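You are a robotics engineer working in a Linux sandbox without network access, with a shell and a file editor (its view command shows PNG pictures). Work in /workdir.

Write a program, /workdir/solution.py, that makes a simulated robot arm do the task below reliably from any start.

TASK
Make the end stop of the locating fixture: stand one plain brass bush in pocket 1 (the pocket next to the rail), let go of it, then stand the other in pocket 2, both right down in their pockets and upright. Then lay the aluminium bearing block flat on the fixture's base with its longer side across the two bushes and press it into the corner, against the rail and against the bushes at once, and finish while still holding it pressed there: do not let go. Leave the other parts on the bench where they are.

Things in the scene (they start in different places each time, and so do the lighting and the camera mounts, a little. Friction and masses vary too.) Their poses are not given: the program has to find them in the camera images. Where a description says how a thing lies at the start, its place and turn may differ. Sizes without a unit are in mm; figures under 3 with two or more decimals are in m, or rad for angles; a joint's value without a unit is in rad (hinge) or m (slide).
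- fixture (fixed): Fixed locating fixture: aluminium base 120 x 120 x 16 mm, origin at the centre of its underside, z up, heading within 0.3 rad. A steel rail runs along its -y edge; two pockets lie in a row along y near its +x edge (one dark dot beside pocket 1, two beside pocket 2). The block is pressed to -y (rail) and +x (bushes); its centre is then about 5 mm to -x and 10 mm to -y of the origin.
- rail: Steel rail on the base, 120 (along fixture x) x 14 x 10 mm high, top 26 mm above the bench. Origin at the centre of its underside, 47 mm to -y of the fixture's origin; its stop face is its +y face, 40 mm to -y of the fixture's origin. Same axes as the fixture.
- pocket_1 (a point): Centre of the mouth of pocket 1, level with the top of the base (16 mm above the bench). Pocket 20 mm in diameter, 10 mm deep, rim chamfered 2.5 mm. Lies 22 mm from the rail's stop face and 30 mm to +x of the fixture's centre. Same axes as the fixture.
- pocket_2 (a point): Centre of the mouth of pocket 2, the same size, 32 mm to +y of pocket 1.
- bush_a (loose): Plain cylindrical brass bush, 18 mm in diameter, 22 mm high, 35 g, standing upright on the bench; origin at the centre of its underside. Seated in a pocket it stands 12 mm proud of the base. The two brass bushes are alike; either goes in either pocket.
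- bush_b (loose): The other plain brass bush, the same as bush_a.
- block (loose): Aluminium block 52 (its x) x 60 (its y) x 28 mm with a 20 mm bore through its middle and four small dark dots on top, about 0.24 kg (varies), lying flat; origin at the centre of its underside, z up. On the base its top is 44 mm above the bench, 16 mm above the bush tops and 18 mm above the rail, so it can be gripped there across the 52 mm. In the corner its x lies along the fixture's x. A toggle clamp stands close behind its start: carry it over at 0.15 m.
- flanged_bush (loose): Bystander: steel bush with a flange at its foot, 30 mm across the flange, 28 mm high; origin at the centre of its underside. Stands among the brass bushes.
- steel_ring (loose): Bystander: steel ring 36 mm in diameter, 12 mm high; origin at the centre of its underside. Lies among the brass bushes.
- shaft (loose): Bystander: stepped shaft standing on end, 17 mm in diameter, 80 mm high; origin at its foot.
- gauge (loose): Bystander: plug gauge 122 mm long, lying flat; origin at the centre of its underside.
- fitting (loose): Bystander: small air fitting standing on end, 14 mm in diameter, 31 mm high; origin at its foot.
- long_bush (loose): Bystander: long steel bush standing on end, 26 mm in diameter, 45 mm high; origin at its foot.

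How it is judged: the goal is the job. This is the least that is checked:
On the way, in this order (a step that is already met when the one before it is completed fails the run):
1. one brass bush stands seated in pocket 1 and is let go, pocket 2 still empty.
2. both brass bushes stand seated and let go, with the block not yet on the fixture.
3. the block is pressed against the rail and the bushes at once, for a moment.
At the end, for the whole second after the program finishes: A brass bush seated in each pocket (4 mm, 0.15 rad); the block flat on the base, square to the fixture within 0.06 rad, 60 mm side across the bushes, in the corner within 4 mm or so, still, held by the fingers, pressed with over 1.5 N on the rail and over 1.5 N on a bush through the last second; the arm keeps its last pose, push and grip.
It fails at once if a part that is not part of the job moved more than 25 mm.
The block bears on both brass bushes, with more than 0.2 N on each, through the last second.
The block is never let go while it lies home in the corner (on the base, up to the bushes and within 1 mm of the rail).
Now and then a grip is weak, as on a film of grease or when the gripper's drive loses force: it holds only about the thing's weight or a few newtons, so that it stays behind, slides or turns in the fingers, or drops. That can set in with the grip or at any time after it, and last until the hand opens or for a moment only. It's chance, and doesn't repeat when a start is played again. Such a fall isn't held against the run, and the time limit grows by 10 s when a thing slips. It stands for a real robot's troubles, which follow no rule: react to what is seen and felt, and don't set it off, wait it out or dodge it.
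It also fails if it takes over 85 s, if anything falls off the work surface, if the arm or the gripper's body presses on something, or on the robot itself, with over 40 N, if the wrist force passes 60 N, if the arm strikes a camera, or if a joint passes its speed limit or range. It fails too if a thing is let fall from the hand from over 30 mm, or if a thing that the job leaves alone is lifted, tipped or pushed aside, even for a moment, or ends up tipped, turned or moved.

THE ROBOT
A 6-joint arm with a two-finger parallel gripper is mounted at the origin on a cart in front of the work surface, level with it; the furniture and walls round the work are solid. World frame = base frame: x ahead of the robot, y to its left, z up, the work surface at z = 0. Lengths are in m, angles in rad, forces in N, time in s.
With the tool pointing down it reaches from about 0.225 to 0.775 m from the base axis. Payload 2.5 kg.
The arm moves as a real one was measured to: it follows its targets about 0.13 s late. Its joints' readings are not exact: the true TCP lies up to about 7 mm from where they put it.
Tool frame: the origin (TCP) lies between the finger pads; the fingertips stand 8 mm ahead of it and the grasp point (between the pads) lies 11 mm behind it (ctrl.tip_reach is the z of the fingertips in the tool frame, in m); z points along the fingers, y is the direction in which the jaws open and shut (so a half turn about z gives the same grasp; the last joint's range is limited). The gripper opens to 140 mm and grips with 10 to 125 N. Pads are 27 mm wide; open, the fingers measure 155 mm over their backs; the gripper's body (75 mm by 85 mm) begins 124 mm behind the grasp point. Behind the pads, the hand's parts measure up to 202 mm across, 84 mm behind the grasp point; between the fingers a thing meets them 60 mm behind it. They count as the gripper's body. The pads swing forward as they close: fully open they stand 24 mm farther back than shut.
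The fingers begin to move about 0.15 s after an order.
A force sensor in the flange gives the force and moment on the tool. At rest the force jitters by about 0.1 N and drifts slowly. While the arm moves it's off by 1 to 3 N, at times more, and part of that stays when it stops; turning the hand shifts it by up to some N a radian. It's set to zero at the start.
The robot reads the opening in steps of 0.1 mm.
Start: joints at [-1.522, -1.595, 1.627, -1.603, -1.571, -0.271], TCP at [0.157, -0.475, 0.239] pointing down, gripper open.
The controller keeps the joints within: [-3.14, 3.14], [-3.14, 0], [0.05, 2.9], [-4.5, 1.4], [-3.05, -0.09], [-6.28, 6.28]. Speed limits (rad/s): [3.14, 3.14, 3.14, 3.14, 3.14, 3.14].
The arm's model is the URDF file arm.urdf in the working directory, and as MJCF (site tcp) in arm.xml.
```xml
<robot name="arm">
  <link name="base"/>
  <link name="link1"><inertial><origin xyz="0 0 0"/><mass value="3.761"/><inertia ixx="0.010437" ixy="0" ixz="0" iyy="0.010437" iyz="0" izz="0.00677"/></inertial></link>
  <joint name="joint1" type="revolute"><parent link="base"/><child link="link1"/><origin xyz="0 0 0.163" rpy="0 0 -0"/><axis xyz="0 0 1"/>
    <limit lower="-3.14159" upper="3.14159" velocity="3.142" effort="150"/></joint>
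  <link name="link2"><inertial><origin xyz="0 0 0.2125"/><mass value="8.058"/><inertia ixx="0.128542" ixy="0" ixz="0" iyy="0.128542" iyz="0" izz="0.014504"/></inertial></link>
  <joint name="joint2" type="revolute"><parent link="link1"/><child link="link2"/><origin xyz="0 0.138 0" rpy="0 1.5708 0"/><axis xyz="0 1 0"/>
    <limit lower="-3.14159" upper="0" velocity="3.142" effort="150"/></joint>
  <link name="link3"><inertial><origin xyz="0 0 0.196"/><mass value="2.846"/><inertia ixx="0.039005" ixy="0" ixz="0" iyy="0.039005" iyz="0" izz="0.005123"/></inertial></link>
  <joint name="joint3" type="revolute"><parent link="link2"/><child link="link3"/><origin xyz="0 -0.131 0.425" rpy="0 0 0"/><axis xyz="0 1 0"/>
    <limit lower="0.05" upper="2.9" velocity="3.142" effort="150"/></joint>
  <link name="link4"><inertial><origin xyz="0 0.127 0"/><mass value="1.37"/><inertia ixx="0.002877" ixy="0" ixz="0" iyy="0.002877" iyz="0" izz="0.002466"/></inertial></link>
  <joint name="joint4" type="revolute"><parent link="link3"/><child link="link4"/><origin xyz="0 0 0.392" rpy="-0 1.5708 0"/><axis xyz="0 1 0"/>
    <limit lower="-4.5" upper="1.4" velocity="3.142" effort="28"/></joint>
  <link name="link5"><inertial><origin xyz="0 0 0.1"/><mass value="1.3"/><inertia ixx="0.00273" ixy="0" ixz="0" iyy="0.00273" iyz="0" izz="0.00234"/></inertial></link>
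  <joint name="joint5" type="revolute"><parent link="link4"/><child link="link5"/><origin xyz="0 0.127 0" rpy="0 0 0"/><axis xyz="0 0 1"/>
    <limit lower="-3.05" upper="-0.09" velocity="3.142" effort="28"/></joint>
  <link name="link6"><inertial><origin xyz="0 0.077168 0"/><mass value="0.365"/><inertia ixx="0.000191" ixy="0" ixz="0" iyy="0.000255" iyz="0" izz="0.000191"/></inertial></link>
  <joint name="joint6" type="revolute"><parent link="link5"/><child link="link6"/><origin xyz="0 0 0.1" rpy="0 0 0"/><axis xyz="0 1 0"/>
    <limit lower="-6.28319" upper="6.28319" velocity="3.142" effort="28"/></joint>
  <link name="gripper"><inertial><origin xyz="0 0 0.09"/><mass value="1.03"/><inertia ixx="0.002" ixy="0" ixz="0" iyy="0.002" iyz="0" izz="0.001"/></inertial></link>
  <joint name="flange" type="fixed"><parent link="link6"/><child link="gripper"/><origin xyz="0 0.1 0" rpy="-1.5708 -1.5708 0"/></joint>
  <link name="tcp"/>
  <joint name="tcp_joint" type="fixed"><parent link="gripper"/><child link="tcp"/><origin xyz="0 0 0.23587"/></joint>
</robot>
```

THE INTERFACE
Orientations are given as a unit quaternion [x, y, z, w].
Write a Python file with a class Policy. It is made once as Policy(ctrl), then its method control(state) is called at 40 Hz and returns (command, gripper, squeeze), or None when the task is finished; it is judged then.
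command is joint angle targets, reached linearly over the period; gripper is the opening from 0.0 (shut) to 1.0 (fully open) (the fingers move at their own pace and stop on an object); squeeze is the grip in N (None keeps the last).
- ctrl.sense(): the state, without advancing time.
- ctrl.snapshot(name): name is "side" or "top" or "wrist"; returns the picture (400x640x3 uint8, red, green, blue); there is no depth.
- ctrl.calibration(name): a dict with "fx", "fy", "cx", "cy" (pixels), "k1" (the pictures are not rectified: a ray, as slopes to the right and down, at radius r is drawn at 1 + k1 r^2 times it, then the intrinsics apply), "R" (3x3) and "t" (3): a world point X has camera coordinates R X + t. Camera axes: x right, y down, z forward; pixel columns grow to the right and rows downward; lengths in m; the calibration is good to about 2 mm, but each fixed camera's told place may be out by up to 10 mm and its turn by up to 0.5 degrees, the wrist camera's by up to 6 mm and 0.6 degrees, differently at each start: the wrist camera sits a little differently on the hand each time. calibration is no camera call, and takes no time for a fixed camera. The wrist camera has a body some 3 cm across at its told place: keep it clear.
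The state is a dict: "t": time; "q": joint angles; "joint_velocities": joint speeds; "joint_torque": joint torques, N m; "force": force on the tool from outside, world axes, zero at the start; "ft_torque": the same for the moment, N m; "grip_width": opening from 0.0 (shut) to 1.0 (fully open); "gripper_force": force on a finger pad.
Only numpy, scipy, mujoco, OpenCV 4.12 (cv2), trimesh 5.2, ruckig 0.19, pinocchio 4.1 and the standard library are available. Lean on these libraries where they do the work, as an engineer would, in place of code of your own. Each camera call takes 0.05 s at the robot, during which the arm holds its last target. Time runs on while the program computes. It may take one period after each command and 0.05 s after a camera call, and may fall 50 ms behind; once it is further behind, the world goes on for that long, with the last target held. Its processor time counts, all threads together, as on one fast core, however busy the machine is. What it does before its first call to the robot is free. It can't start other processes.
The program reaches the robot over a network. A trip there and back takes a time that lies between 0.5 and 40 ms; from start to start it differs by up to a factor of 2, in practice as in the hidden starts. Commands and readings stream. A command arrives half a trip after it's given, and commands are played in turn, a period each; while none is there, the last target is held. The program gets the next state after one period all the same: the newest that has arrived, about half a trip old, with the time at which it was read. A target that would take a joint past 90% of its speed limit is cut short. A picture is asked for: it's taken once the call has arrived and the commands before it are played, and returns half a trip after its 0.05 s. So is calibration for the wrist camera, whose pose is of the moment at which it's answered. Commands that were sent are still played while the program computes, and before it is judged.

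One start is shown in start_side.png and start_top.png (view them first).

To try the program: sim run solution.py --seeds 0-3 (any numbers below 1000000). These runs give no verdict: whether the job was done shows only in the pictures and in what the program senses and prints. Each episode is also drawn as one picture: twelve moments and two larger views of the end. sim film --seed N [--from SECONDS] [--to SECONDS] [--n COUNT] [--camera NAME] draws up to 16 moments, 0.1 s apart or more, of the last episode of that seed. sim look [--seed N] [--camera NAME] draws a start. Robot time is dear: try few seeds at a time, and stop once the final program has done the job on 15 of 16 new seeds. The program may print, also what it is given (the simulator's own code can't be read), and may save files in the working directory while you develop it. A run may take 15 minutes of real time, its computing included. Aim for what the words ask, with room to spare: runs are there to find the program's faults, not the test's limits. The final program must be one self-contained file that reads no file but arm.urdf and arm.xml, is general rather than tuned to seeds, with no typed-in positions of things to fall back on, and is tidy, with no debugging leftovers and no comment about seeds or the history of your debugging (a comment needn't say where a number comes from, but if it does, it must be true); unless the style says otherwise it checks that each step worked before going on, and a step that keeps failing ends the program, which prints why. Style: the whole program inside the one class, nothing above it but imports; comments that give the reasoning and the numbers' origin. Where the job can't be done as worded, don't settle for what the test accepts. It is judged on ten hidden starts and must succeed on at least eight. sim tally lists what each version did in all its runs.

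View /workdir/start_side.png

View /workdir/start_top.png

```bash
cd /workdir; ls -la; cat arm.xml; sim --help; nproc; python -V
```

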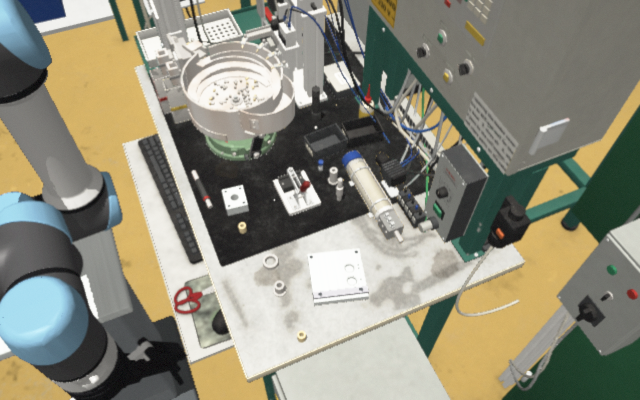

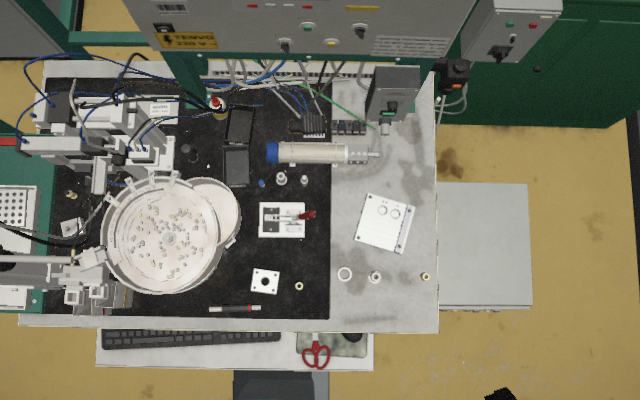

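```text
total 824
drwxr-xr-x  3 agent agent   4096 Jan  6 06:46 .
drwxr-xr-x 23 root  root    4096 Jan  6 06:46 ..
-rw-r--r--  1 agent agent   2854 Jan  1  1970 arm.urdf
-rw-r--r--  1 agent agent   1910 Jan  1  1970 arm.xml
drwxr-xr-x  2 agent agent   4096 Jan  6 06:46 pics
-rw-r--r--  1 agent agent 406194 Jan  1  1970 start_side.png
-rw-r--r--  1 agent agent 410210 Jan  1  1970 start_top.png
<mujoco model="arm">
  <compiler angle="radian" eulerseq="XYZ"/>
  <worldbody>
    <body name="link1" pos="0 0 0.163" euler="0 0 -0">
      <joint name="joint1" axis="0 0 1" range="-3.14159 3.14159" armature="2.92"/>
      <inertial pos="0 0 0" mass="3.761" fullinertia="0.010437 0.010437 0.00677 0 0 0"/>
      <body name="link2" pos="0 0.138 0" euler="0 1.5708 0">
        <joint name="joint2" axis="0 1 0" range="-3.14159 0" armature="2.93"/>
        <inertial pos="0 0 0.2125" mass="8.058" fullinertia="0.128542 0.128542 0.014504 0 0 0"/>
        <body name="link3" pos="0 -0.131 0.425" euler="0 0 0">
          <joint name="joint3" axis="0 1 0" range="0.05 2.9" armature="2.59"/>
          <inertial pos="0 0 0.196" mass="2.846" fullinertia="0.039005 0.039005 0.005123 0 0 0"/>
          <body name="link4" pos="0 0 0.392" euler="-0 1.5708 0">
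            <joint name="joint4" axis="0 1 0" range="-4.5 1.4" armature="0.304"/>
            <inertial pos="0 0.127 0" mass="1.37" fullinertia="0.002877 0.002877 0.002466 0 0 0"/>
            <body name="link5" pos="0 0.127 0" euler="0 0 0">
              <joint name="joint5" axis="0 0 1" range="-3.05 -0.09" armature="0.299"/>
              <inertial pos="0 0 0.1" mass="1.3" fullinertia="0.00273 0.00273 0.00234 0 0 0"/>
              <body name="link6" pos="0 0 0.1" euler="0 0 0">
                <joint name="joint6" axis="0 1 0" range="-6.28319 6.28319" armature="0.292"/>
                <inertial pos="0 0.077168 0" mass="0.365" fullinertia="0.000191 0.000255 0.000191 0 0 0"/>
                <body name="gripper" pos="0 0.1 0" euler="-1.5708 -1.5708 0">
                  <inertial pos="0 0 0.090" mass="1.03" diaginertia="0.002 0.002 0.001"/>
                  <site name="tcp" pos="0 0 0.23587"/>
                </body>
              </body>
            </body>
          </body>
        </body>
      </body>
    </body>
  </worldbody>
</mujoco>usage: sim [-h] {run,look,film,tally} ...

positional arguments:
  {run,look,film,tally}

options:
  -h, --help            show this help message and exit
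4
Python 3.13.15
```

```bash
cd /workdir; for c in run look film tally; do sim $c --help; done; ls pics; sim look --seed 1; sim look --seed 2 --camera wrist; ls pics
```

```text
usage: sim run [-h] [--seeds SEEDS] [--film] program

positional arguments:
  program

options:
  -h, --help     show this help message and exit
  --seeds SEEDS
  --film
usage: sim look [-h] [--seed SEED] [--camera CAMERA]

options:
  -h, --help       show this help message and exit
  --seed SEED
  --camera CAMERA
usage: sim film [-h] [--seed SEED] [--from START] [--to STOP] [--n N]
                [--camera CAMERA]

options:
  -h, --help       show this help message and exit
  --seed SEED
  --from START
  --to STOP
  --n N
  --camera CAMERA
usage: sim tally [-h] [program]

positional arguments:
  program

options:
  -h, --help  show this help message and exit
picture: /workdir/pics/look_1.png
picture: /workdir/pics/look_2.png
look_1.png
look_2.png
```

View /workdir/pics/look_1.png

View /workdir/pics/look_2.png

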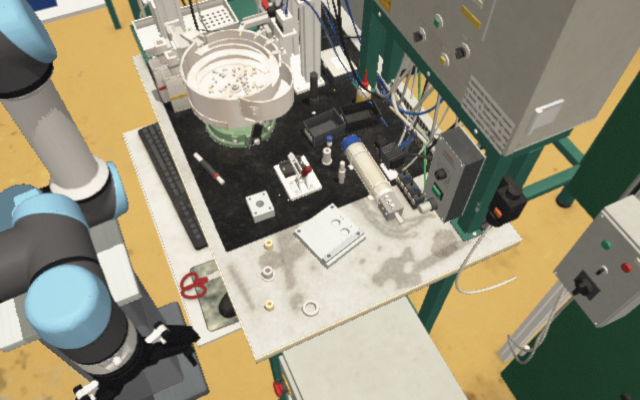

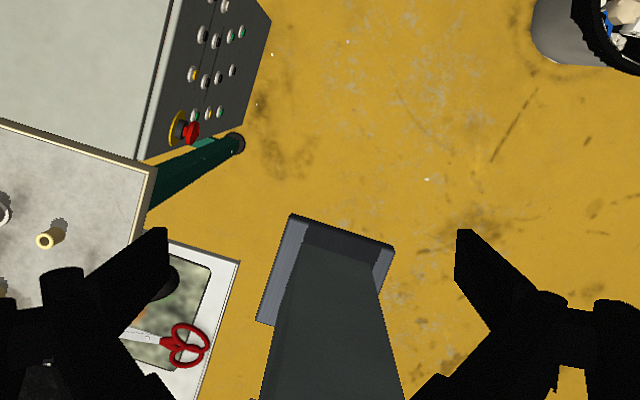

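```bash
cd /workdir; mkdir -p data; cat > probe0.py <<'E'
import numpy as np, cv2, pickle, time, os, glob
class Policy:
    def __init__(s, ctrl):
        s.c=ctrl
    def control(s, st):
        d={'st':st}
        for n in ('top','side','wrist'):
            d[n]=s.c.snapshot(n); d[n+'_cal']=s.c.calibration(n)
        print(st, s.c.tip_reach, [a for a in dir(s.c) if not a.startswith('_')])
        for n in ('top','side','wrist'): print(n,d[n+'_cal'])
        pickle.dump(d,open('data/start_%d.pkl'%time.time_ns(),'wb'))
        return None
E
time sim run probe0.py --seeds 0-7; ls data pics
```

```text
seed 0: ran (1.47 s)
  peaks (forces smoothed over 0.04 s; joint_speed as a share of its limit): {'wrist_N': 0.03, 'joint_speed': 0.0}
  printed:
    {'t': 0.0, 'q': array([-1.522308, -1.5945  ,  1.627212, -1.6035  , -1.5708  , -0.27132 ]), 'joint_velocities': array([ 0.00086146, -0.00023015, -0.00142162, -0.00046802, -0.00090984,
            0.00020874]), 'joint_torque': array([ 4.97537502e-02, -2.26387536e+01, -2.36707472e+01, -2.68524107e+00,
           -1.13903119e-02,  2.48710664e-02]), 'force': array([0., 0., 0.]), 'ft_torque': array([-3.97707729e-05, -5.59587480e-04,  3.38500286e-04]), 'gripper_force': 0.0, 'grip_width': 1.0003499999999999} 0.008 ['IKError', 'calibration', 'sense', 'snapshot', 'tip_reach']
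    top {'fx': 552.918038743219, 'fy': 552.918038743219, 'cx': 318.1868361634226, 'cy': 202.97076091362976, 'k1': -0.07280855114656481, 'R': array([[-2.32386323e-04, -9.99998213e-01,  1.87620155e-03],
           [-9.86745578e-01, -7.51544663e-05, -1.62274948e-01],
           [ 1.62274799e-01, -1.88904406e-03, -9.86743797e-01]]), 't': array([-0.08301096,  0.62517601,  1.25807617])}
    side {'fx': 549.588459080601, 'fy': 549.588459080601, 'cx': 314.3891008484691, 'cy': 198.0247911023024, 'k1': 0.011421628339928349, 'R': array([[ 0.89570731, -0.44425276, -0.01865207],
           [-0.3722585 , -0.72628992, -0.57786379],
           [ 0.24317078,  0.52454021, -0.81592006]]), 't': array([-0.58625756,  0.16939431,  1.25428966])}
    wrist {'fx': 430.8099781618053, 'fy': 430.8099781618053, 'cx': 322.87478052082207, 'cy': 191.11141048059596, 'k1': 0.028571065663871048, 'R': array([[-9.49228851e-01, -3.14586363e-01, -8.98030530e-05],
           [-3.07667230e-01,  9.28291531e-01,  2.08843744e-01],
           [-6.56160305e-02,  1.98268137e-01, -9.77949018e-01]]), 't': array([-0.00760647,  0.46310647,  0.56386444])}
seed 1: ran (1.47 s)
  peaks (forces smoothed over 0.04 s; joint_speed as a share of its limit): {'wrist_N': 0.03, 'joint_speed': 0.0}
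  printed:
    {'t': 0.0, 'q': array([-1.522296, -1.5945  ,  1.6272  , -1.6035  , -1.5708  , -0.271296]), 'joint_velocities': array([ 5.50315382e-05,  3.38320995e-04, -1.24962530e-03, -3.12085962e-05,
            1.33418862e-03,  1.22626884e-03]), 'joint_torque': array([  0.06323207, -22.7202569 , -23.63998498,  -2.67601072,
             0.0572922 ,   0.05788926]), 'force': array([0., 0., 0.]), 'ft_torque': array([0.00648594, 0.00432371, 0.00244397]), 'gripper_force': 0.0, 'grip_width': 1.0003499999999999} 0.008 ['IKError', 'calibration', 'sense', 'snapshot', 'tip_reach']
    top {'fx': 552.918038743219, 'fy': 552.918038743219, 'cx': 318.1868361634226, 'cy': 202.97076091362976, 'k1': -0.07280855114656481, 'R': array([[-0.01899219, -0.99981868,  0.00137663],
           [-0.99020293,  0.01861898, -0.13838894],
           [ 0.13833822, -0.00399145, -0.990377  ]]), 't': array([-0.08384974,  0.59002109,  1.26575784])}
    side {'fx': 549.588459080601, 'fy': 549.588459080601, 'cx': 314.3891008484691, 'cy': 198.0247911023024, 'k1': 0.011421628339928349, 'R': array([[ 0.90527027, -0.4247737 , -0.00728317],
           [-0.35762029, -0.75267581, -0.55279911],
           [ 0.22933265,  0.50303721, -0.83328273]]), 't': array([-0.59999801,  0.13929669,  1.27375985])}
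    wrist {'fx': 430.8099781618053, 'fy': 430.8099781618053, 'cx': 322.87478052082207, 'cy': 191.11141048059596, 'k1': 0.028571065663871048, 'R': array([[-9.49228865e-01, -3.14586323e-01, -8.97627489e-05],
           [-3.07667182e-01,  9.28291545e-01,  2.08843751e-01],
           [-6.56160616e-02,  1.98268133e-01, -9.77949017e-01]]), 't': array([-0.00760423,  0.46310759,  0.56386097])}
seed 2: ran (1.47 s)
  peaks (forces smoothed over 0.04 s; joint_speed as a share of its limit): {'wrist_N': 0.03, 'joint_speed': 0.0}
  printed:
    {'t': 0.0, 'q': array([-1.522284, -1.5945  ,  1.627212, -1.6035  , -1.5708  , -0.271284]), 'joint_velocities': array([-9.03925765e-05, -3.89769814e-04,  4.87778044e-04,  4.38078656e-04,
            7.69131107e-04, -6.48738523e-04]), 'joint_torque': array([ 4.99770326e-02, -2.27750443e+01, -2.36731761e+01, -2.68648013e+00,
           -5.75055594e-03, -4.47622101e-02]), 'force': array([0., 0., 0.]), 'ft_torque': array([-9.95664931e-05,  9.42264957e-04,  7.10555834e-04]), 'gripper_force': 0.0, 'grip_width': 1.0003499999999999} 0.008 ['IKError', 'calibration', 'sense', 'snapshot', 'tip_reach']
    top {'fx': 552.918038743219, 'fy': 552.918038743219, 'cx': 318.1868361634226, 'cy': 202.97076091362976, 'k1': -0.07280855114656481, 'R': array([[-0.02973238, -0.99952127, -0.00855608],
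           [-0.9866694 ,  0.0307181 , -0.15981207],
           [ 0.15999839,  0.00369043, -0.98711038]]), 't': array([-0.07563397,  0.61380686,  1.28783636])}
    side {'fx': 549.588459080601, 'fy': 549.588459080601, 'cx': 314.3891008484691, 'cy': 198.0247911023024, 'k1': 0.011421628339928349, 'R': array([[ 0.9056259 , -0.42398219, -0.00899114],
           [-0.34694018, -0.72853869, -0.59064701],
           [ 0.24387342,  0.53802462, -0.80687996]]), 't': array([-0.60427939,  0.19586749,  1.26360115])}
    wrist {'fx': 430.8099781618053, 'fy': 430.8099781618053, 'cx': 322.87478052082207, 'cy': 191.11141048059596, 'k1': 0.028571065663871048, 'R': array([[-9.49228865e-01, -3.14586323e-01, -8.97627489e-05],
           [-3.07667182e-01,  9.28291545e-01,  2.08843751e-01],
           [-6.56160616e-02,  1.98268133e-01, -9.77949017e-01]]), 't': array([-0.0075973 ,  0.46311285,  0.56385585])}
seed 3: ran (1.47 s)
  peaks (forces smoothed over 0.04 s; joint_speed as a share of its limit): {'wrist_N': 0.03, 'joint_speed': 0.0}
  printed:
    {'t': 0.0, 'q': array([-1.522296, -1.5945  ,  1.6272  , -1.6035  , -1.570788, -0.271296]), 'joint_velocities': array([-0.00028244,  0.00071541, -0.00012618,  0.00067021, -0.00016785,
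           -0.00037488]), 'joint_torque': array([-2.04379580e-03, -2.28670927e+01, -2.36871786e+01, -2.61674946e+00,
            2.35792501e-02, -8.90381757e-03]), 'force': array([0., 0., 0.]), 'ft_torque': array([-0.00510602,  0.00079974,  0.00389245]), 'gripper_force': 0.0, 'grip_width': 1.0003499999999999} 0.008 ['IKError', 'calibration', 'sense', 'snapshot', 'tip_reach']
    top {'fx': 552.918038743219, 'fy': 552.918038743219, 'cx': 318.1868361634226, 'cy': 202.97076091362976, 'k1': -0.07280855114656481, 'R': array([[-1.22287842e-02, -9.99922573e-01, -2.30328054e-03],
           [-9.89294404e-01,  1.24337340e-02, -1.45402837e-01],
           [ 1.45420217e-01,  5.00522637e-04, -9.89369855e-01]]), 't': array([-0.09119642,  0.60708126,  1.28839081])}
    side {'fx': 549.588459080601, 'fy': 549.588459080601, 'cx': 314.3891008484691, 'cy': 198.0247911023024, 'k1': 0.011421628339928349, 'R': array([[ 0.9122919 , -0.40899804,  0.02107361],
           [-0.32240431, -0.74896683, -0.5788818 ],
           [ 0.25254496,  0.52131495, -0.81513911]]), 't': array([-0.60640709,  0.14897201,  1.26139026])}
    wrist {'fx': 430.8099781618053, 'fy': 430.8099781618053, 'cx': 322.87478052082207, 'cy': 191.11141048059596, 'k1': 0.028571065663871048, 'R': array([[-9.49228851e-01, -3.14586363e-01, -8.98030530e-05],
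           [-3.07667230e-01,  9.28291531e-01,  2.08843744e-01],
           [-6.56160305e-02,  1.98268137e-01, -9.77949018e-01]]), 't': array([-0.00760357,  0.46310895,  0.56386302])}
seed 4: ran (1.47 s)
  peaks (forces smoothed over 0.04 s; joint_speed as a share of its limit): {'wrist_N': 0.03, 'joint_speed': 0.0}
  printed:
    {'t': 0.0, 'q': array([-1.522296, -1.5945  ,  1.6272  , -1.603488, -1.5708  , -0.271296]), 'joint_velocities': array([ 0.00015086,  0.0004089 , -0.0005855 , -0.00050321, -0.00047572,
            0.00048614]), 'joint_torque': array([  0.0391376 , -22.82326914, -23.687457  ,  -2.66183221,
            -0.06133566,  -0.03400264]), 'force': array([0., 0., 0.]), 'ft_torque': array([ 0.00090577, -0.00169409,  0.0079275 ]), 'gripper_force': 0.0, 'grip_width': 1.0003499999999999} 0.008 ['IKError', 'calibration', 'sense', 'snapshot', 'tip_reach']
    top {'fx': 552.918038743219, 'fy': 552.918038743219, 'cx': 318.1868361634226, 'cy': 202.97076091362976, 'k1': -0.07280855114656481, 'R': array([[-0.03522622, -0.9993745 ,  0.00311927],
           [-0.98581169,  0.03423526, -0.16432669],
           [ 0.16411711, -0.00886362, -0.98640104]]), 't': array([-0.08177121,  0.6264717 ,  1.24390955])}
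    side {'fx': 549.588459080601, 'fy': 549.588459080601, 'cx': 314.3891008484691, 'cy': 198.0247911023024, 'k1': 0.011421628339928349, 'R': array([[ 0.90455576, -0.42626738,  0.00866023],
           [-0.34542211, -0.74460338, -0.57118243],
           [ 0.24992488,  0.51367492, -0.82077745]]), 't': array([-0.60899414,  0.15930521,  1.26519391])}
    wrist {'fx': 430.8099781618053, 'fy': 430.8099781618053, 'cx': 322.87478052082207, 'cy': 191.11141048059596, 'k1': 0.028571065663871048, 'R': array([[-9.49228851e-01, -3.14586363e-01, -8.98030530e-05],
           [-3.07667230e-01,  9.28291531e-01,  2.08843744e-01],
           [-6.56160305e-02,  1.98268137e-01, -9.77949018e-01]]), 't': array([-0.00760562,  0.46310602,  0.56386055])}
seed 5: ran (1.48 s)
  peaks (forces smoothed over 0.04 s; joint_speed as a share of its limit): {'wrist_N': 0.03, 'joint_speed': 0.0}
  printed:
    {'t': 0.0, 'q': array([-1.522296, -1.5945  ,  1.6272  , -1.603512, -1.5708  , -0.271308]), 'joint_velocities': array([ 0.00059519,  0.00136349, -0.00082233, -0.00102351,  0.00042193,
            0.00019041]), 'joint_torque': array([  0.04528553, -22.93718444, -23.74971133,  -2.6331849 ,
            -0.07801747,   0.02894598]), 'force': array([0., 0., 0.]), 'ft_torque': array([-0.00762935, -0.00268333, -0.00065089]), 'gripper_force': 0.0, 'grip_width': 1.0003499999999999} 0.008 ['IKError', 'calibration', 'sense', 'snapshot', 'tip_reach']
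    top {'fx': 552.918038743219, 'fy': 552.918038743219, 'cx': 318.1868361634226, 'cy': 202.97076091362976, 'k1': -0.07280855114656481, 'R': array([[-2.23642095e-02, -9.99749514e-01,  8.66258540e-04],
           [-9.85106575e-01,  2.18888758e-02, -1.70545926e-01],
           [ 1.70484246e-01, -4.66748181e-03, -9.85349347e-01]]), 't': array([-0.08520049,  0.61468548,  1.27515415])}
    side {'fx': 549.588459080601, 'fy': 549.588459080601, 'cx': 314.3891008484691, 'cy': 198.0247911023024, 'k1': 0.011421628339928349, 'R': array([[ 0.91927089, -0.39343104, -0.01237084],
           [-0.32559512, -0.74235653, -0.58557203],
           [ 0.22119864,  0.54232721, -0.81052598]]), 't': array([-0.58601644,  0.16301091,  1.27562836])}
    wrist {'fx': 430.8099781618053, 'fy': 430.8099781618053, 'cx': 322.87478052082207, 'cy': 191.11141048059596, 'k1': 0.028571065663871048, 'R': array([[-9.49228851e-01, -3.14586363e-01, -8.98030530e-05],
           [-3.07667230e-01,  9.28291531e-01,  2.08843744e-01],
           [-6.56160305e-02,  1.98268137e-01, -9.77949018e-01]]), 't': array([-0.00759858,  0.4631124 ,  0.5638583 ])}
seed 6: ran (1.47 s)
  peaks (forces smoothed over 0.04 s; joint_speed as a share of its limit): {'wrist_N': 0.03, 'joint_speed': 0.0}
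  printed:
    {'t': 0.0, 'q': array([-1.522308, -1.5945  ,  1.6272  , -1.6035  , -1.570812, -0.271296]), 'joint_velocities': array([-0.00035211,  0.00113818, -0.00016789, -0.00059529, -0.00031108,
            0.00057314]), 'joint_torque': array([ 1.98104107e-02, -2.28298292e+01, -2.36772885e+01, -2.60358609e+00,
            5.37331138e-02,  2.78022065e-02]), 'force': array([0., 0., 0.]), 'ft_torque': array([ 0.00094365, -0.00510568,  0.00352056]), 'gripper_force': 0.0, 'grip_width': 1.0003499999999999} 0.008 ['IKError', 'calibration', 'sense', 'snapshot', 'tip_reach']
    top {'fx': 552.918038743219, 'fy': 552.918038743219, 'cx': 318.1868361634226, 'cy': 202.97076091362976, 'k1': -0.07280855114656481, 'R': array([[ 2.52281989e-02, -9.99681307e-01,  9.06813187e-04],
           [-9.87411766e-01, -2.50602266e-02, -1.56172947e-01],
           [ 1.56145901e-01,  3.04456416e-03, -9.87729309e-01]]), 't': array([-0.12150563,  0.59773597,  1.28747547])}
    side {'fx': 549.588459080601, 'fy': 549.588459080601, 'cx': 314.3891008484691, 'cy': 198.0247911023024, 'k1': 0.011421628339928349, 'R': array([[ 0.91097357, -0.41240093,  0.00725457],
           [-0.33066975, -0.74072063, -0.58479951],
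           [ 0.24654547,  0.53033803, -0.81114543]]), 't': array([-0.59584933,  0.16927841,  1.27524032])}
    wrist {'fx': 430.8099781618053, 'fy': 430.8099781618053, 'cx': 322.87478052082207, 'cy': 191.11141048059596, 'k1': 0.028571065663871048, 'R': array([[-9.49228851e-01, -3.14586363e-01, -8.98030530e-05],
           [-3.07667230e-01,  9.28291531e-01,  2.08843744e-01],
           [-6.56160305e-02,  1.98268137e-01, -9.77949018e-01]]), 't': array([-0.00760434,  0.46310782,  0.56386199])}
seed 7: ran (1.48 s)
  peaks (forces smoothed over 0.04 s; joint_speed as a share of its limit): {'wrist_N': 0.03, 'joint_speed': 0.0}
  printed:
    {'t': 0.0, 'q': array([-1.522308, -1.5945  ,  1.6272  , -1.603512, -1.5708  , -0.271308]), 'joint_velocities': array([-0.00018671,  0.0001768 , -0.00019218,  0.00012235,  0.00102949,
           -0.00046534]), 'joint_torque': array([  0.0375237 , -22.75975314, -23.72766626,  -2.54431133,
            -0.05337543,  -0.08642744]), 'force': array([0., 0., 0.]), 'ft_torque': array([ 0.00601666, -0.00209715, -0.00555521]), 'gripper_force': 0.0, 'grip_width': 1.0003499999999999} 0.008 ['IKError', 'calibration', 'sense', 'snapshot', 'tip_reach']
    top {'fx': 552.918038743219, 'fy': 552.918038743219, 'cx': 318.1868361634226, 'cy': 202.97076091362976, 'k1': -0.07280855114656481, 'R': array([[-0.01387907, -0.99958843,  0.02510646],
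           [-0.98870417,  0.00997178, -0.14954808],
           [ 0.14923618, -0.02689845, -0.98843565]]), 't': array([-0.11073091,  0.60344275,  1.25458683])}
    side {'fx': 549.588459080601, 'fy': 549.588459080601, 'cx': 314.3891008484691, 'cy': 198.0247911023024, 'k1': 0.011421628339928349, 'R': array([[ 0.91843191, -0.39538169,  0.01249566],
           [-0.3113806 , -0.74206648, -0.59361558],
           [ 0.24397735,  0.54130459, -0.80465173]]), 't': array([-0.59575803,  0.14293575,  1.26111283])}
    wrist {'fx': 430.8099781618053, 'fy': 430.8099781618053, 'cx': 322.87478052082207, 'cy': 191.11141048059596, 'k1': 0.028571065663871048, 'R': array([[-9.49228851e-01, -3.14586363e-01, -8.98030530e-05],
           [-3.07667230e-01,  9.28291531e-01,  2.08843744e-01],
           [-6.56160305e-02,  1.98268137e-01, -9.77949018e-01]]), 't': array([-0.00760436,  0.46310708,  0.56385989])}
8 run
data:
start_1799218032250665333.pkl
start_1799218032503068549.pkl
start_1799218032703973388.pkl
start_1799218032804352858.pkl
start_1799218036908130343.pkl
start_1799218037263279772.pkl
start_1799218037322194450.pkl
start_1799218037728797476.pkl

pics:
look_1.png
look_2.png

real	0m9.209s
user	0m0.018s
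sys	0m0.009s
```

```bash
cd /workdir; cat > ortho.py <<'E'
import numpy as np, cv2, pickle, glob
def proj(c,X):
    P=X@c['R'].T+c['t']; u=P[...,:2]/P[...,2:]; u=u*(1+c['k1']*(u**2).sum(-1,keepdims=True))
    return u*[c['fx'],c['fy']]+[c['cx'],c['cy']]
def ortho(im,c,z,x0=.25,x1=.8,y0=-.42,y1=.15,r=.001):
    xs=np.arange(x1,x0,-r); ys=np.arange(y1,y0,-r)
    X=np.stack(np.broadcast_arrays(xs[:,None],ys[None,:],z),-1)
    p=proj(c,X).astype('f4'); return cv2.remap(im,p[...,0],p[...,1],cv2.INTER_CUBIC)
if __name__=='__main__':
    o=[]
    for f in sorted(glob.glob('data/start_*')):
        d=pickle.load(open(f,'rb')); im=ortho(d['top'],d['top_cal'],.02).copy()
        for x in np.arange(.3,.8,.1): cv2.putText(im,'%.1f'%x,(0,int((.8-x)*1000)),0,.4,(255,0,0))
        for y in np.arange(-.4,.15,.1): cv2.putText(im,'|%.1f'%y,(int((.15-y)*1000),540),0,.4,(255,0,0))
        o.append(im)
    cv2.imwrite('pics/o.png',np.vstack([np.hstack(o[:4]),np.hstack(o[4:8])])[...,::-1])
    for n in('top','side','wrist'):
        c=d[n+'_cal'];print(n,-c['R'].T@c['t'])
    import mujoco
    m=mujoco.MjModel.from_xml_path('arm.xml');D=mujoco.MjData(m);D.qpos[:]=d['st']['q'];mujoco.mj_kinematics(m,D)
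    R=D.site_xmat[0].reshape(3,3);p=D.site_xpos[0];print(R,p);print(R.T@c['R'].T,R.T@(-c['R'].T@c['t']-p))
E
python ortho.py
```

View /workdir/pics/o.png

```text
top [ 0.40785978 -0.08295629  1.33310211]
side [ 0.28398764 -0.81213014  1.1070499 ]
wrist [ 0.17226284 -0.54408606  0.45470853]
[[ 3.14376707e-01 -9.49298312e-01 -6.75226113e-06]
 [-9.49298312e-01 -3.14376707e-01 -9.64981609e-06]
 [ 7.03780051e-06  9.44358750e-06 -1.00000000e+00]] [ 0.15718918 -0.47466089  0.23919392]
[[ 2.20862265e-04 -9.77947524e-01 -2.08850642e-01]
 [ 9.99999971e-01  2.36719760e-04 -5.09323041e-05]
 [ 9.92481946e-05 -2.08850625e-01  9.77947548e-01]] [ 0.07064552  0.00751829 -0.21551403]
```

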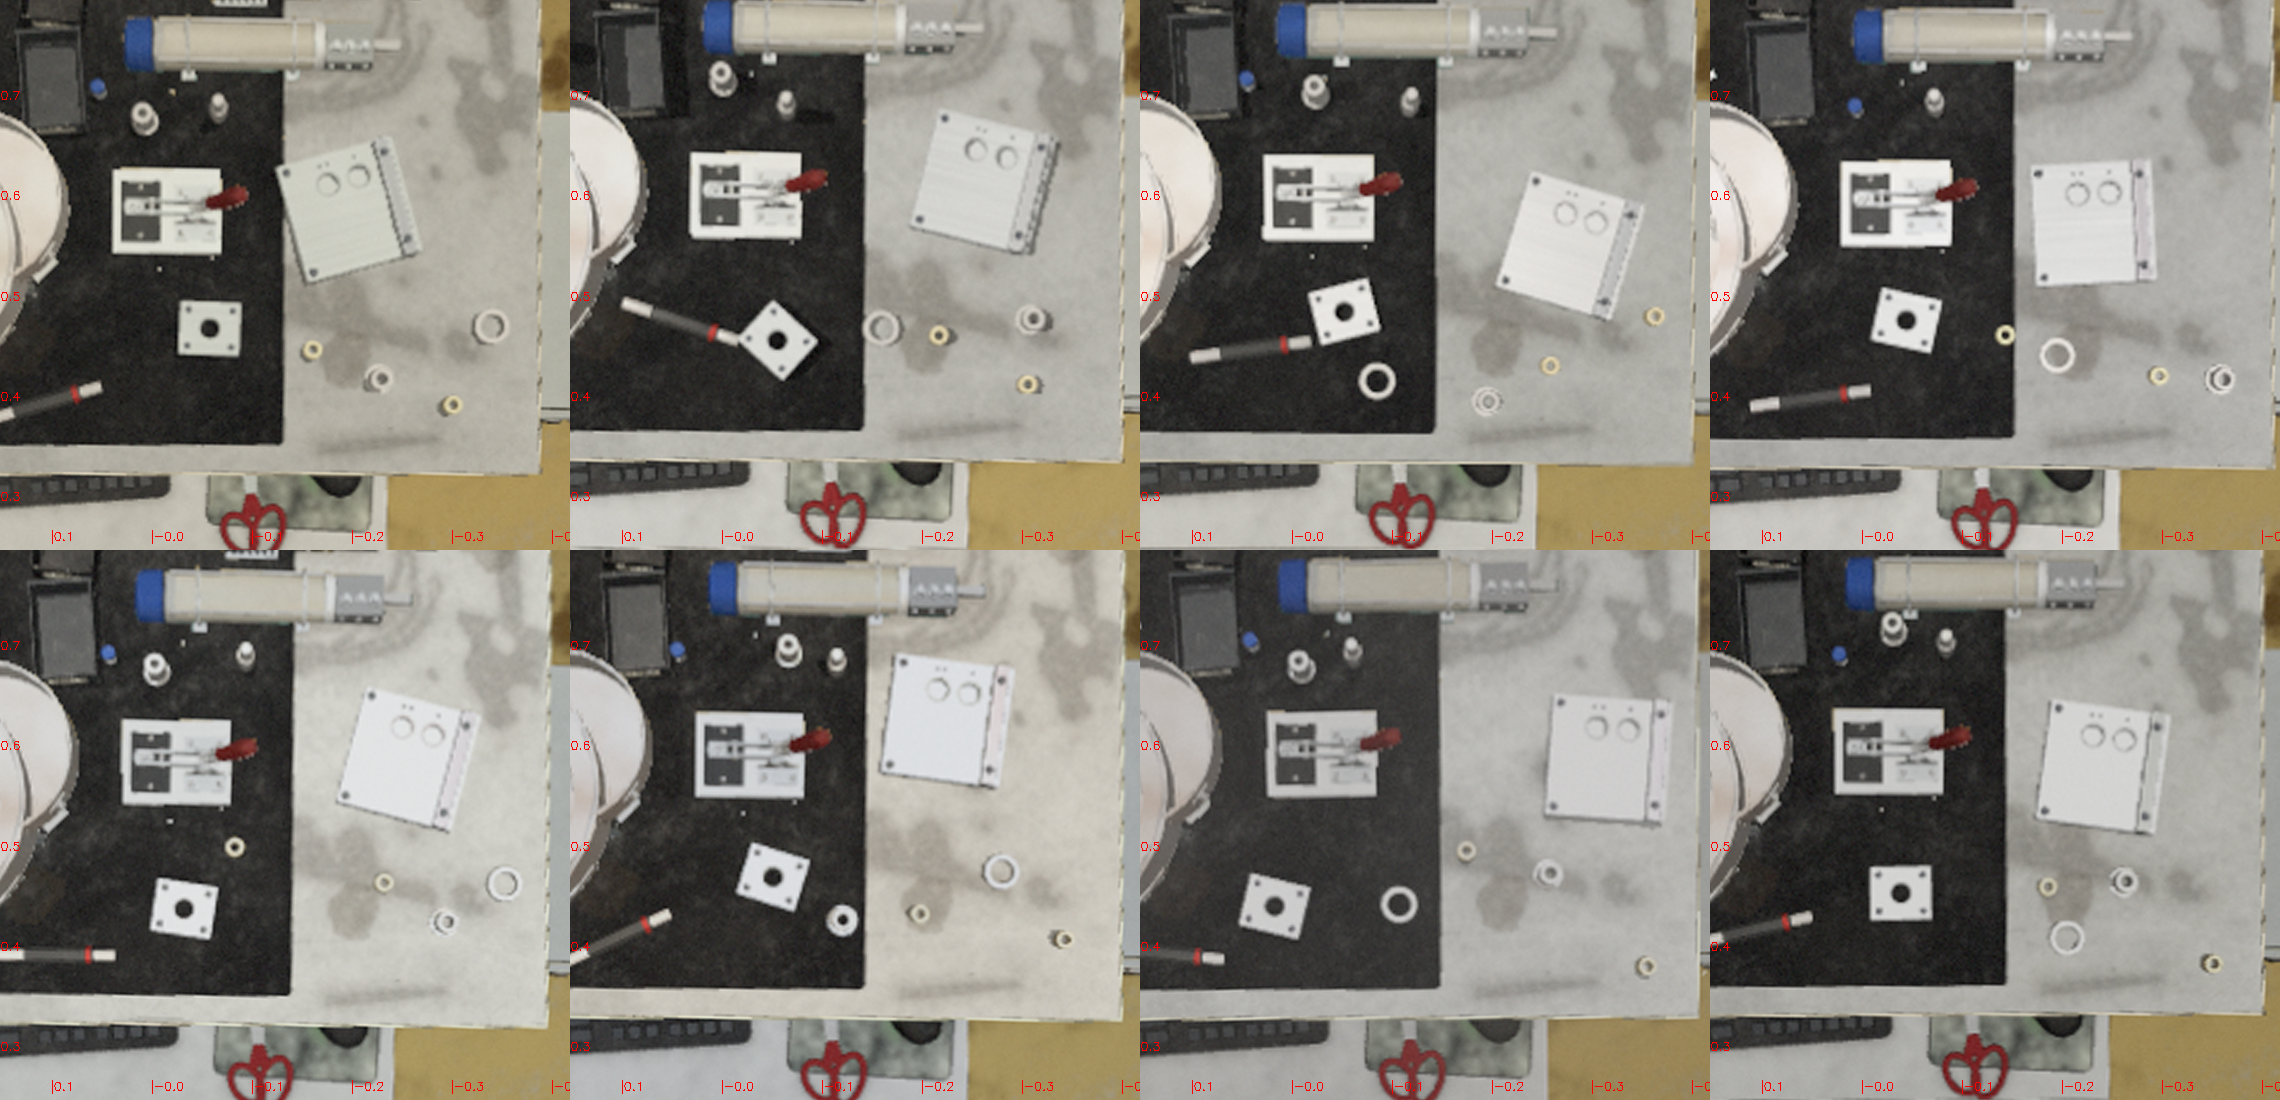

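```bash
cd /workdir; cat > z.py <<'E'
from ortho import *
o=[];o2=[]
for f in sorted(glob.glob('data/start_*'))[:4]:
    d=pickle.load(open(f,'rb'))
    o.append(cv2.resize(d['top'][130:330,190:450],None,fx=3,fy=3,interpolation=cv2.INTER_CUBIC))
    o2.append(cv2.resize(d['side'][130:330,170:430],None,fx=3,fy=3,interpolation=cv2.INTER_CUBIC))
cv2.imwrite('pics/o.png',np.vstack([np.hstack(o[1:3]),np.hstack(o2[1:3])])[...,::-1])
# red handle triangulation
for f in sorted(glob.glob('data/start_*'))[:4]:
    d=pickle.load(open(f,'rb')); A=[];b=[]
    for n in('top','side'):
        im=d[n].astype(int);c=d[n+'_cal'];p=proj(c,np.array([.59,-.07,.06]))
        m=(im[...,0]>2*im[...,1])&(im[...,0]>70); ys,xs=np.nonzero(m);k=np.hypot(xs-p[0],ys-p[1])<30
        u=(np.array([xs[k].mean(),ys[k].mean()])-[c['cx'],c['cy']])/c['fx'];r=c['R'].T@np.r_[u,1];r/=np.linalg.norm(r)
        P=np.eye(3)-np.outer(r,r);A.append(P);b.append(P@(-c['R'].T@c['t']))
    print(np.linalg.lstsq(np.vstack(A),np.hstack(b))[0])
E
python z.py
```

View /workdir/pics/o.png

```text
[ 0.59788274 -0.0788572   0.08766648]
[ 0.60128772 -0.08787868  0.13252002]
[ 0.59472391 -0.08795252  0.11322689]
[ 0.59685104 -0.09683362  0.11874203]
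```

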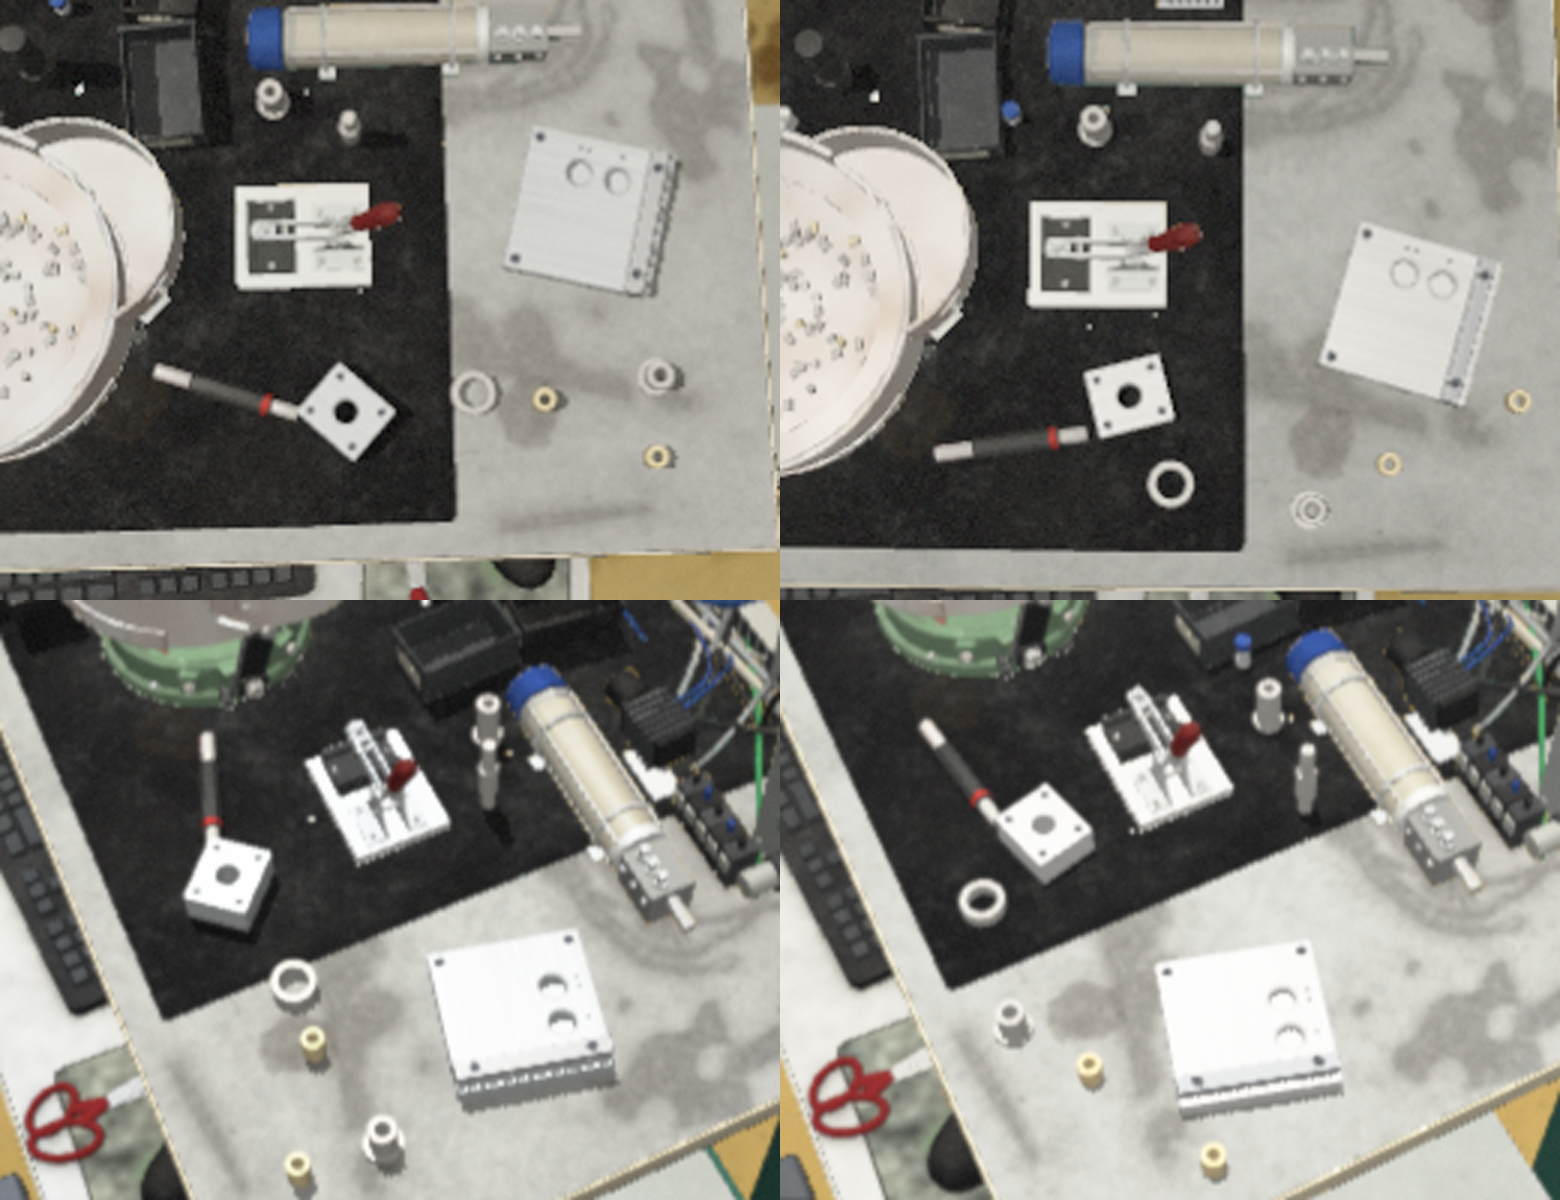

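```bash
cd /workdir; cat > base.py <<'E'
import numpy as np, cv2, pickle, time, mujoco
from ruckig import Ruckig, InputParameter, Trajectory
from scipy.spatial.transform import Rotation as Rot
class Base:
    DT=.025
    def __init__(s, ctrl):
        s.ctrl=ctrl; s.m=mujoco.MjModel.from_xml_path('arm.xml'); s.d=mujoco.MjData(s.m)
        s.g=1.; s.sq=30; s.prog=s.run(); s.log=[]; s.shots=[]
    def control(s, st):
        s.st=st
        try: next(s.prog)
        except StopIteration:
            pickle.dump(dict(log=s.log,shots=s.shots),open('data/%s_%d.pkl'%(s.NAME,abs(s.ctrl.calibration('top')['t'][0])*1e5),'wb')); return None
        s.log.append((st,s.q.copy(),s.pose.copy(),s.g))
        return s.q,s.g,s.sq
    def fk(s,q):
        s.d.qpos[:]=q; mujoco.mj_kinematics(s.m,s.d); return s.d.site_xpos[0].copy(), s.d.site_xmat[0].reshape(3,3).copy()
    def rot(s,yaw):
        return Rot.from_euler('z',yaw).as_matrix()@np.array([[0,-1,0],[-1,0,0],[0,0,-1.]])
    def set(s,pose):
        s.pose=np.array(pose,float); R=s.rot(pose[3]); q=s.q.copy(); J=np.zeros((6,6))
        for _ in range(10):
            p,r=s.fk(q); e=np.r_[s.pose[:3]-p,Rot.from_matrix(R@r.T).as_rotvec()]
            if np.abs(e).max()<1e-6: break
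            mujoco.mj_comPos(s.m,s.d); mujoco.mj_jacSite(s.m,s.d,J[:3],J[3:],0); q+=np.linalg.solve(J,e)
        s.q=q
    def move(s,goal,v=.5,a=1.5):
        i=InputParameter(4); i.current_position=list(s.pose); i.target_position=list(goal)
        i.max_velocity=[v]*3+[1.8]; i.max_acceleration=[a]*3+[6]; i.max_jerk=[a*10]*3+[60]
        from ruckig import Synchronization
        i.synchronization=Synchronization.Phase
        t=Trajectory(4); Ruckig(4).calculate(i,t)
        for k in range(int(np.ceil(t.duration/s.DT))):
            s.set(t.at_time(min((k+1)*s.DT,t.duration))[0]); yield
    def wait(s,T):
        for _ in range(int(T/s.DT)): yield
    def shot(s,n='wrist',tag=''):
        im=s.ctrl.snapshot(n); c=s.ctrl.calibration(n); st=s.ctrl.sense()
        s.shots.append(dict(n=n,im=im,cal=c,st=st,pose=s.pose.copy(),tag=tag)); return im,c
    def start(s):
        s.q=s.st['q'].copy(); p,R=s.fk(s.q); s.pose=np.r_[p,np.arctan2(R[0,0],-R[1,0])]
    def proj(s,c,X):
        P=X@c['R'].T+c['t']; u=P[...,:2]/P[...,2:]; u=u*(1+c['k1']*(u**2).sum(-1,keepdims=True))
        return u*[c['fx'],c['fy']]+[c['cx'],c['cy']]
    def ortho(s,im,c,z,lo,hi,r):
        xs=np.arange(lo[0],hi[0],r); ys=np.arange(lo[1],hi[1],r)
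        X=np.stack(np.broadcast_arrays(xs[:,None],ys[None,:],z),-1)
        p=s.proj(c,X).astype('f4'); return cv2.remap(im,p[...,0],p[...,1],cv2.INTER_LINEAR)
    def pattern(s,im,c,z,pts,yaws,lo=(.33,-.42),hi=(.75,.1),r=.002):
        g=s.ortho(im,c,z,lo,hi,r).astype('f4').mean(-1)
        cl=cv2.morphologyEx(g,cv2.MORPH_CLOSE,cv2.getStructuringElement(2,(7,7)))
        b=cv2.GaussianBlur(cl-g,(0,0),1)-cv2.GaussianBlur(cl-g,(0,0),2.5)
        best=(-1,)
        for y in yaws:
            P=pts@Rot.from_euler('z',y).as_matrix()[:2,:2].T/r
            L=np.array([cv2.warpAffine(b,np.float32([[1,0,-p[1]],[0,1,-p[0]]]),b.shape[::-1]) for p in P])
            S=L.min(0)+.3*L.mean(0); k=np.unravel_index(S.argmax(),S.shape)
            if S[k]>best[0]: best=(S[k],lo[0]+k[0]*r,lo[1]+k[1]*r,y)
        return np.array(best)
    def coarse(s,im,c):
        f=s.pattern(im,c,.02,np.array([[52,52],[-52,52],[45,-47],[-45,-47]])*1e-3,np.arange(-.36,.37,.02))
        b=s.pattern(im,c,.028,np.array([[18,22],[-18,22],[18,-22],[-18,-22]])*1e-3,np.arange(-1.57,1.57,.06))
        lo=np.array((.35,-.39));o=s.ortho(im,c,.022,lo,(.56,.0),.002).astype('f4')
        y=np.minimum(o[...,0],o[...,1])-o[...,2]
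        y=cv2.GaussianBlur(y,(0,0),2.5)-cv2.GaussianBlur(y,(0,0),7); B=[]
        for _ in range(3):
            k=np.unravel_index(y.argmax(),y.shape); B.append(np.r_[y[k],lo+np.array(k)*.002]); cv2.circle(y,(int(k[1]),int(k[0])),10,0,-1)
        return f,b,np.array(B)
E
python - <<'E'
from base import *
import glob
np.set_printoptions(precision=3,suppress=True)
b=Base.__new__(Base)
for f in sorted(glob.glob('data/start_*')):
    d=pickle.load(open(f,'rb')); t=time.time(); r=b.coarse(d['top'],d['top_cal']); print(r[0],r[1],r[2].ravel(),round(time.time()-t,2))
E
```

```text
[32.914  0.592 -0.2    0.28 ] [33.259  0.472 -0.06  -0.07 ] [11.646  0.396 -0.302 11.048  0.45  -0.162  4.67   0.35  -0.078] 0.1
[38.836  0.62  -0.264 -0.24 ] [35.371  0.46  -0.058 -0.73 ] [12.296  0.416 -0.306 11.664  0.464 -0.218  3.428  0.464 -0.002] 0.09
[40.776  0.556 -0.282 -0.28 ] [38.698  0.488 -0.054  0.23 ] [12.822  0.484 -0.364 11.953  0.434 -0.26   3.148  0.458 -0.01 ] 0.09
[44.975  0.578 -0.234  0.06 ] [43.369  0.48  -0.046 -0.19 ] [14.441  0.466 -0.144 11.351  0.424 -0.298  2.324  0.41  -0.002] 0.1
[40.389  0.592 -0.258 -0.24 ] [37.271  0.442 -0.034 -0.13 ] [ 8.805  0.5   -0.084  4.824  0.468 -0.236  2.686  0.35  -0.086] 0.09
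[41.015  0.63  -0.228 -0.12 ] [34.132  0.474 -0.052 -0.31 ] [ 4.901  0.412 -0.346  3.602  0.474 -0.052  3.392  0.35  -0.092] 0.1
[30.79   0.594 -0.32  -0.06 ] [36.521  0.444  0.016 -0.25 ] [ 5.806  0.384 -0.356  3.848  0.496 -0.172  1.626  0.56  -0.384] 0.09
[38.272  0.584 -0.244 -0.12 ] [39.581  0.458 -0.04  -0.01 ] [ 8.271  0.386 -0.352  6.417  0.462 -0.186  1.879  0.35  -0.064] 0.09
```

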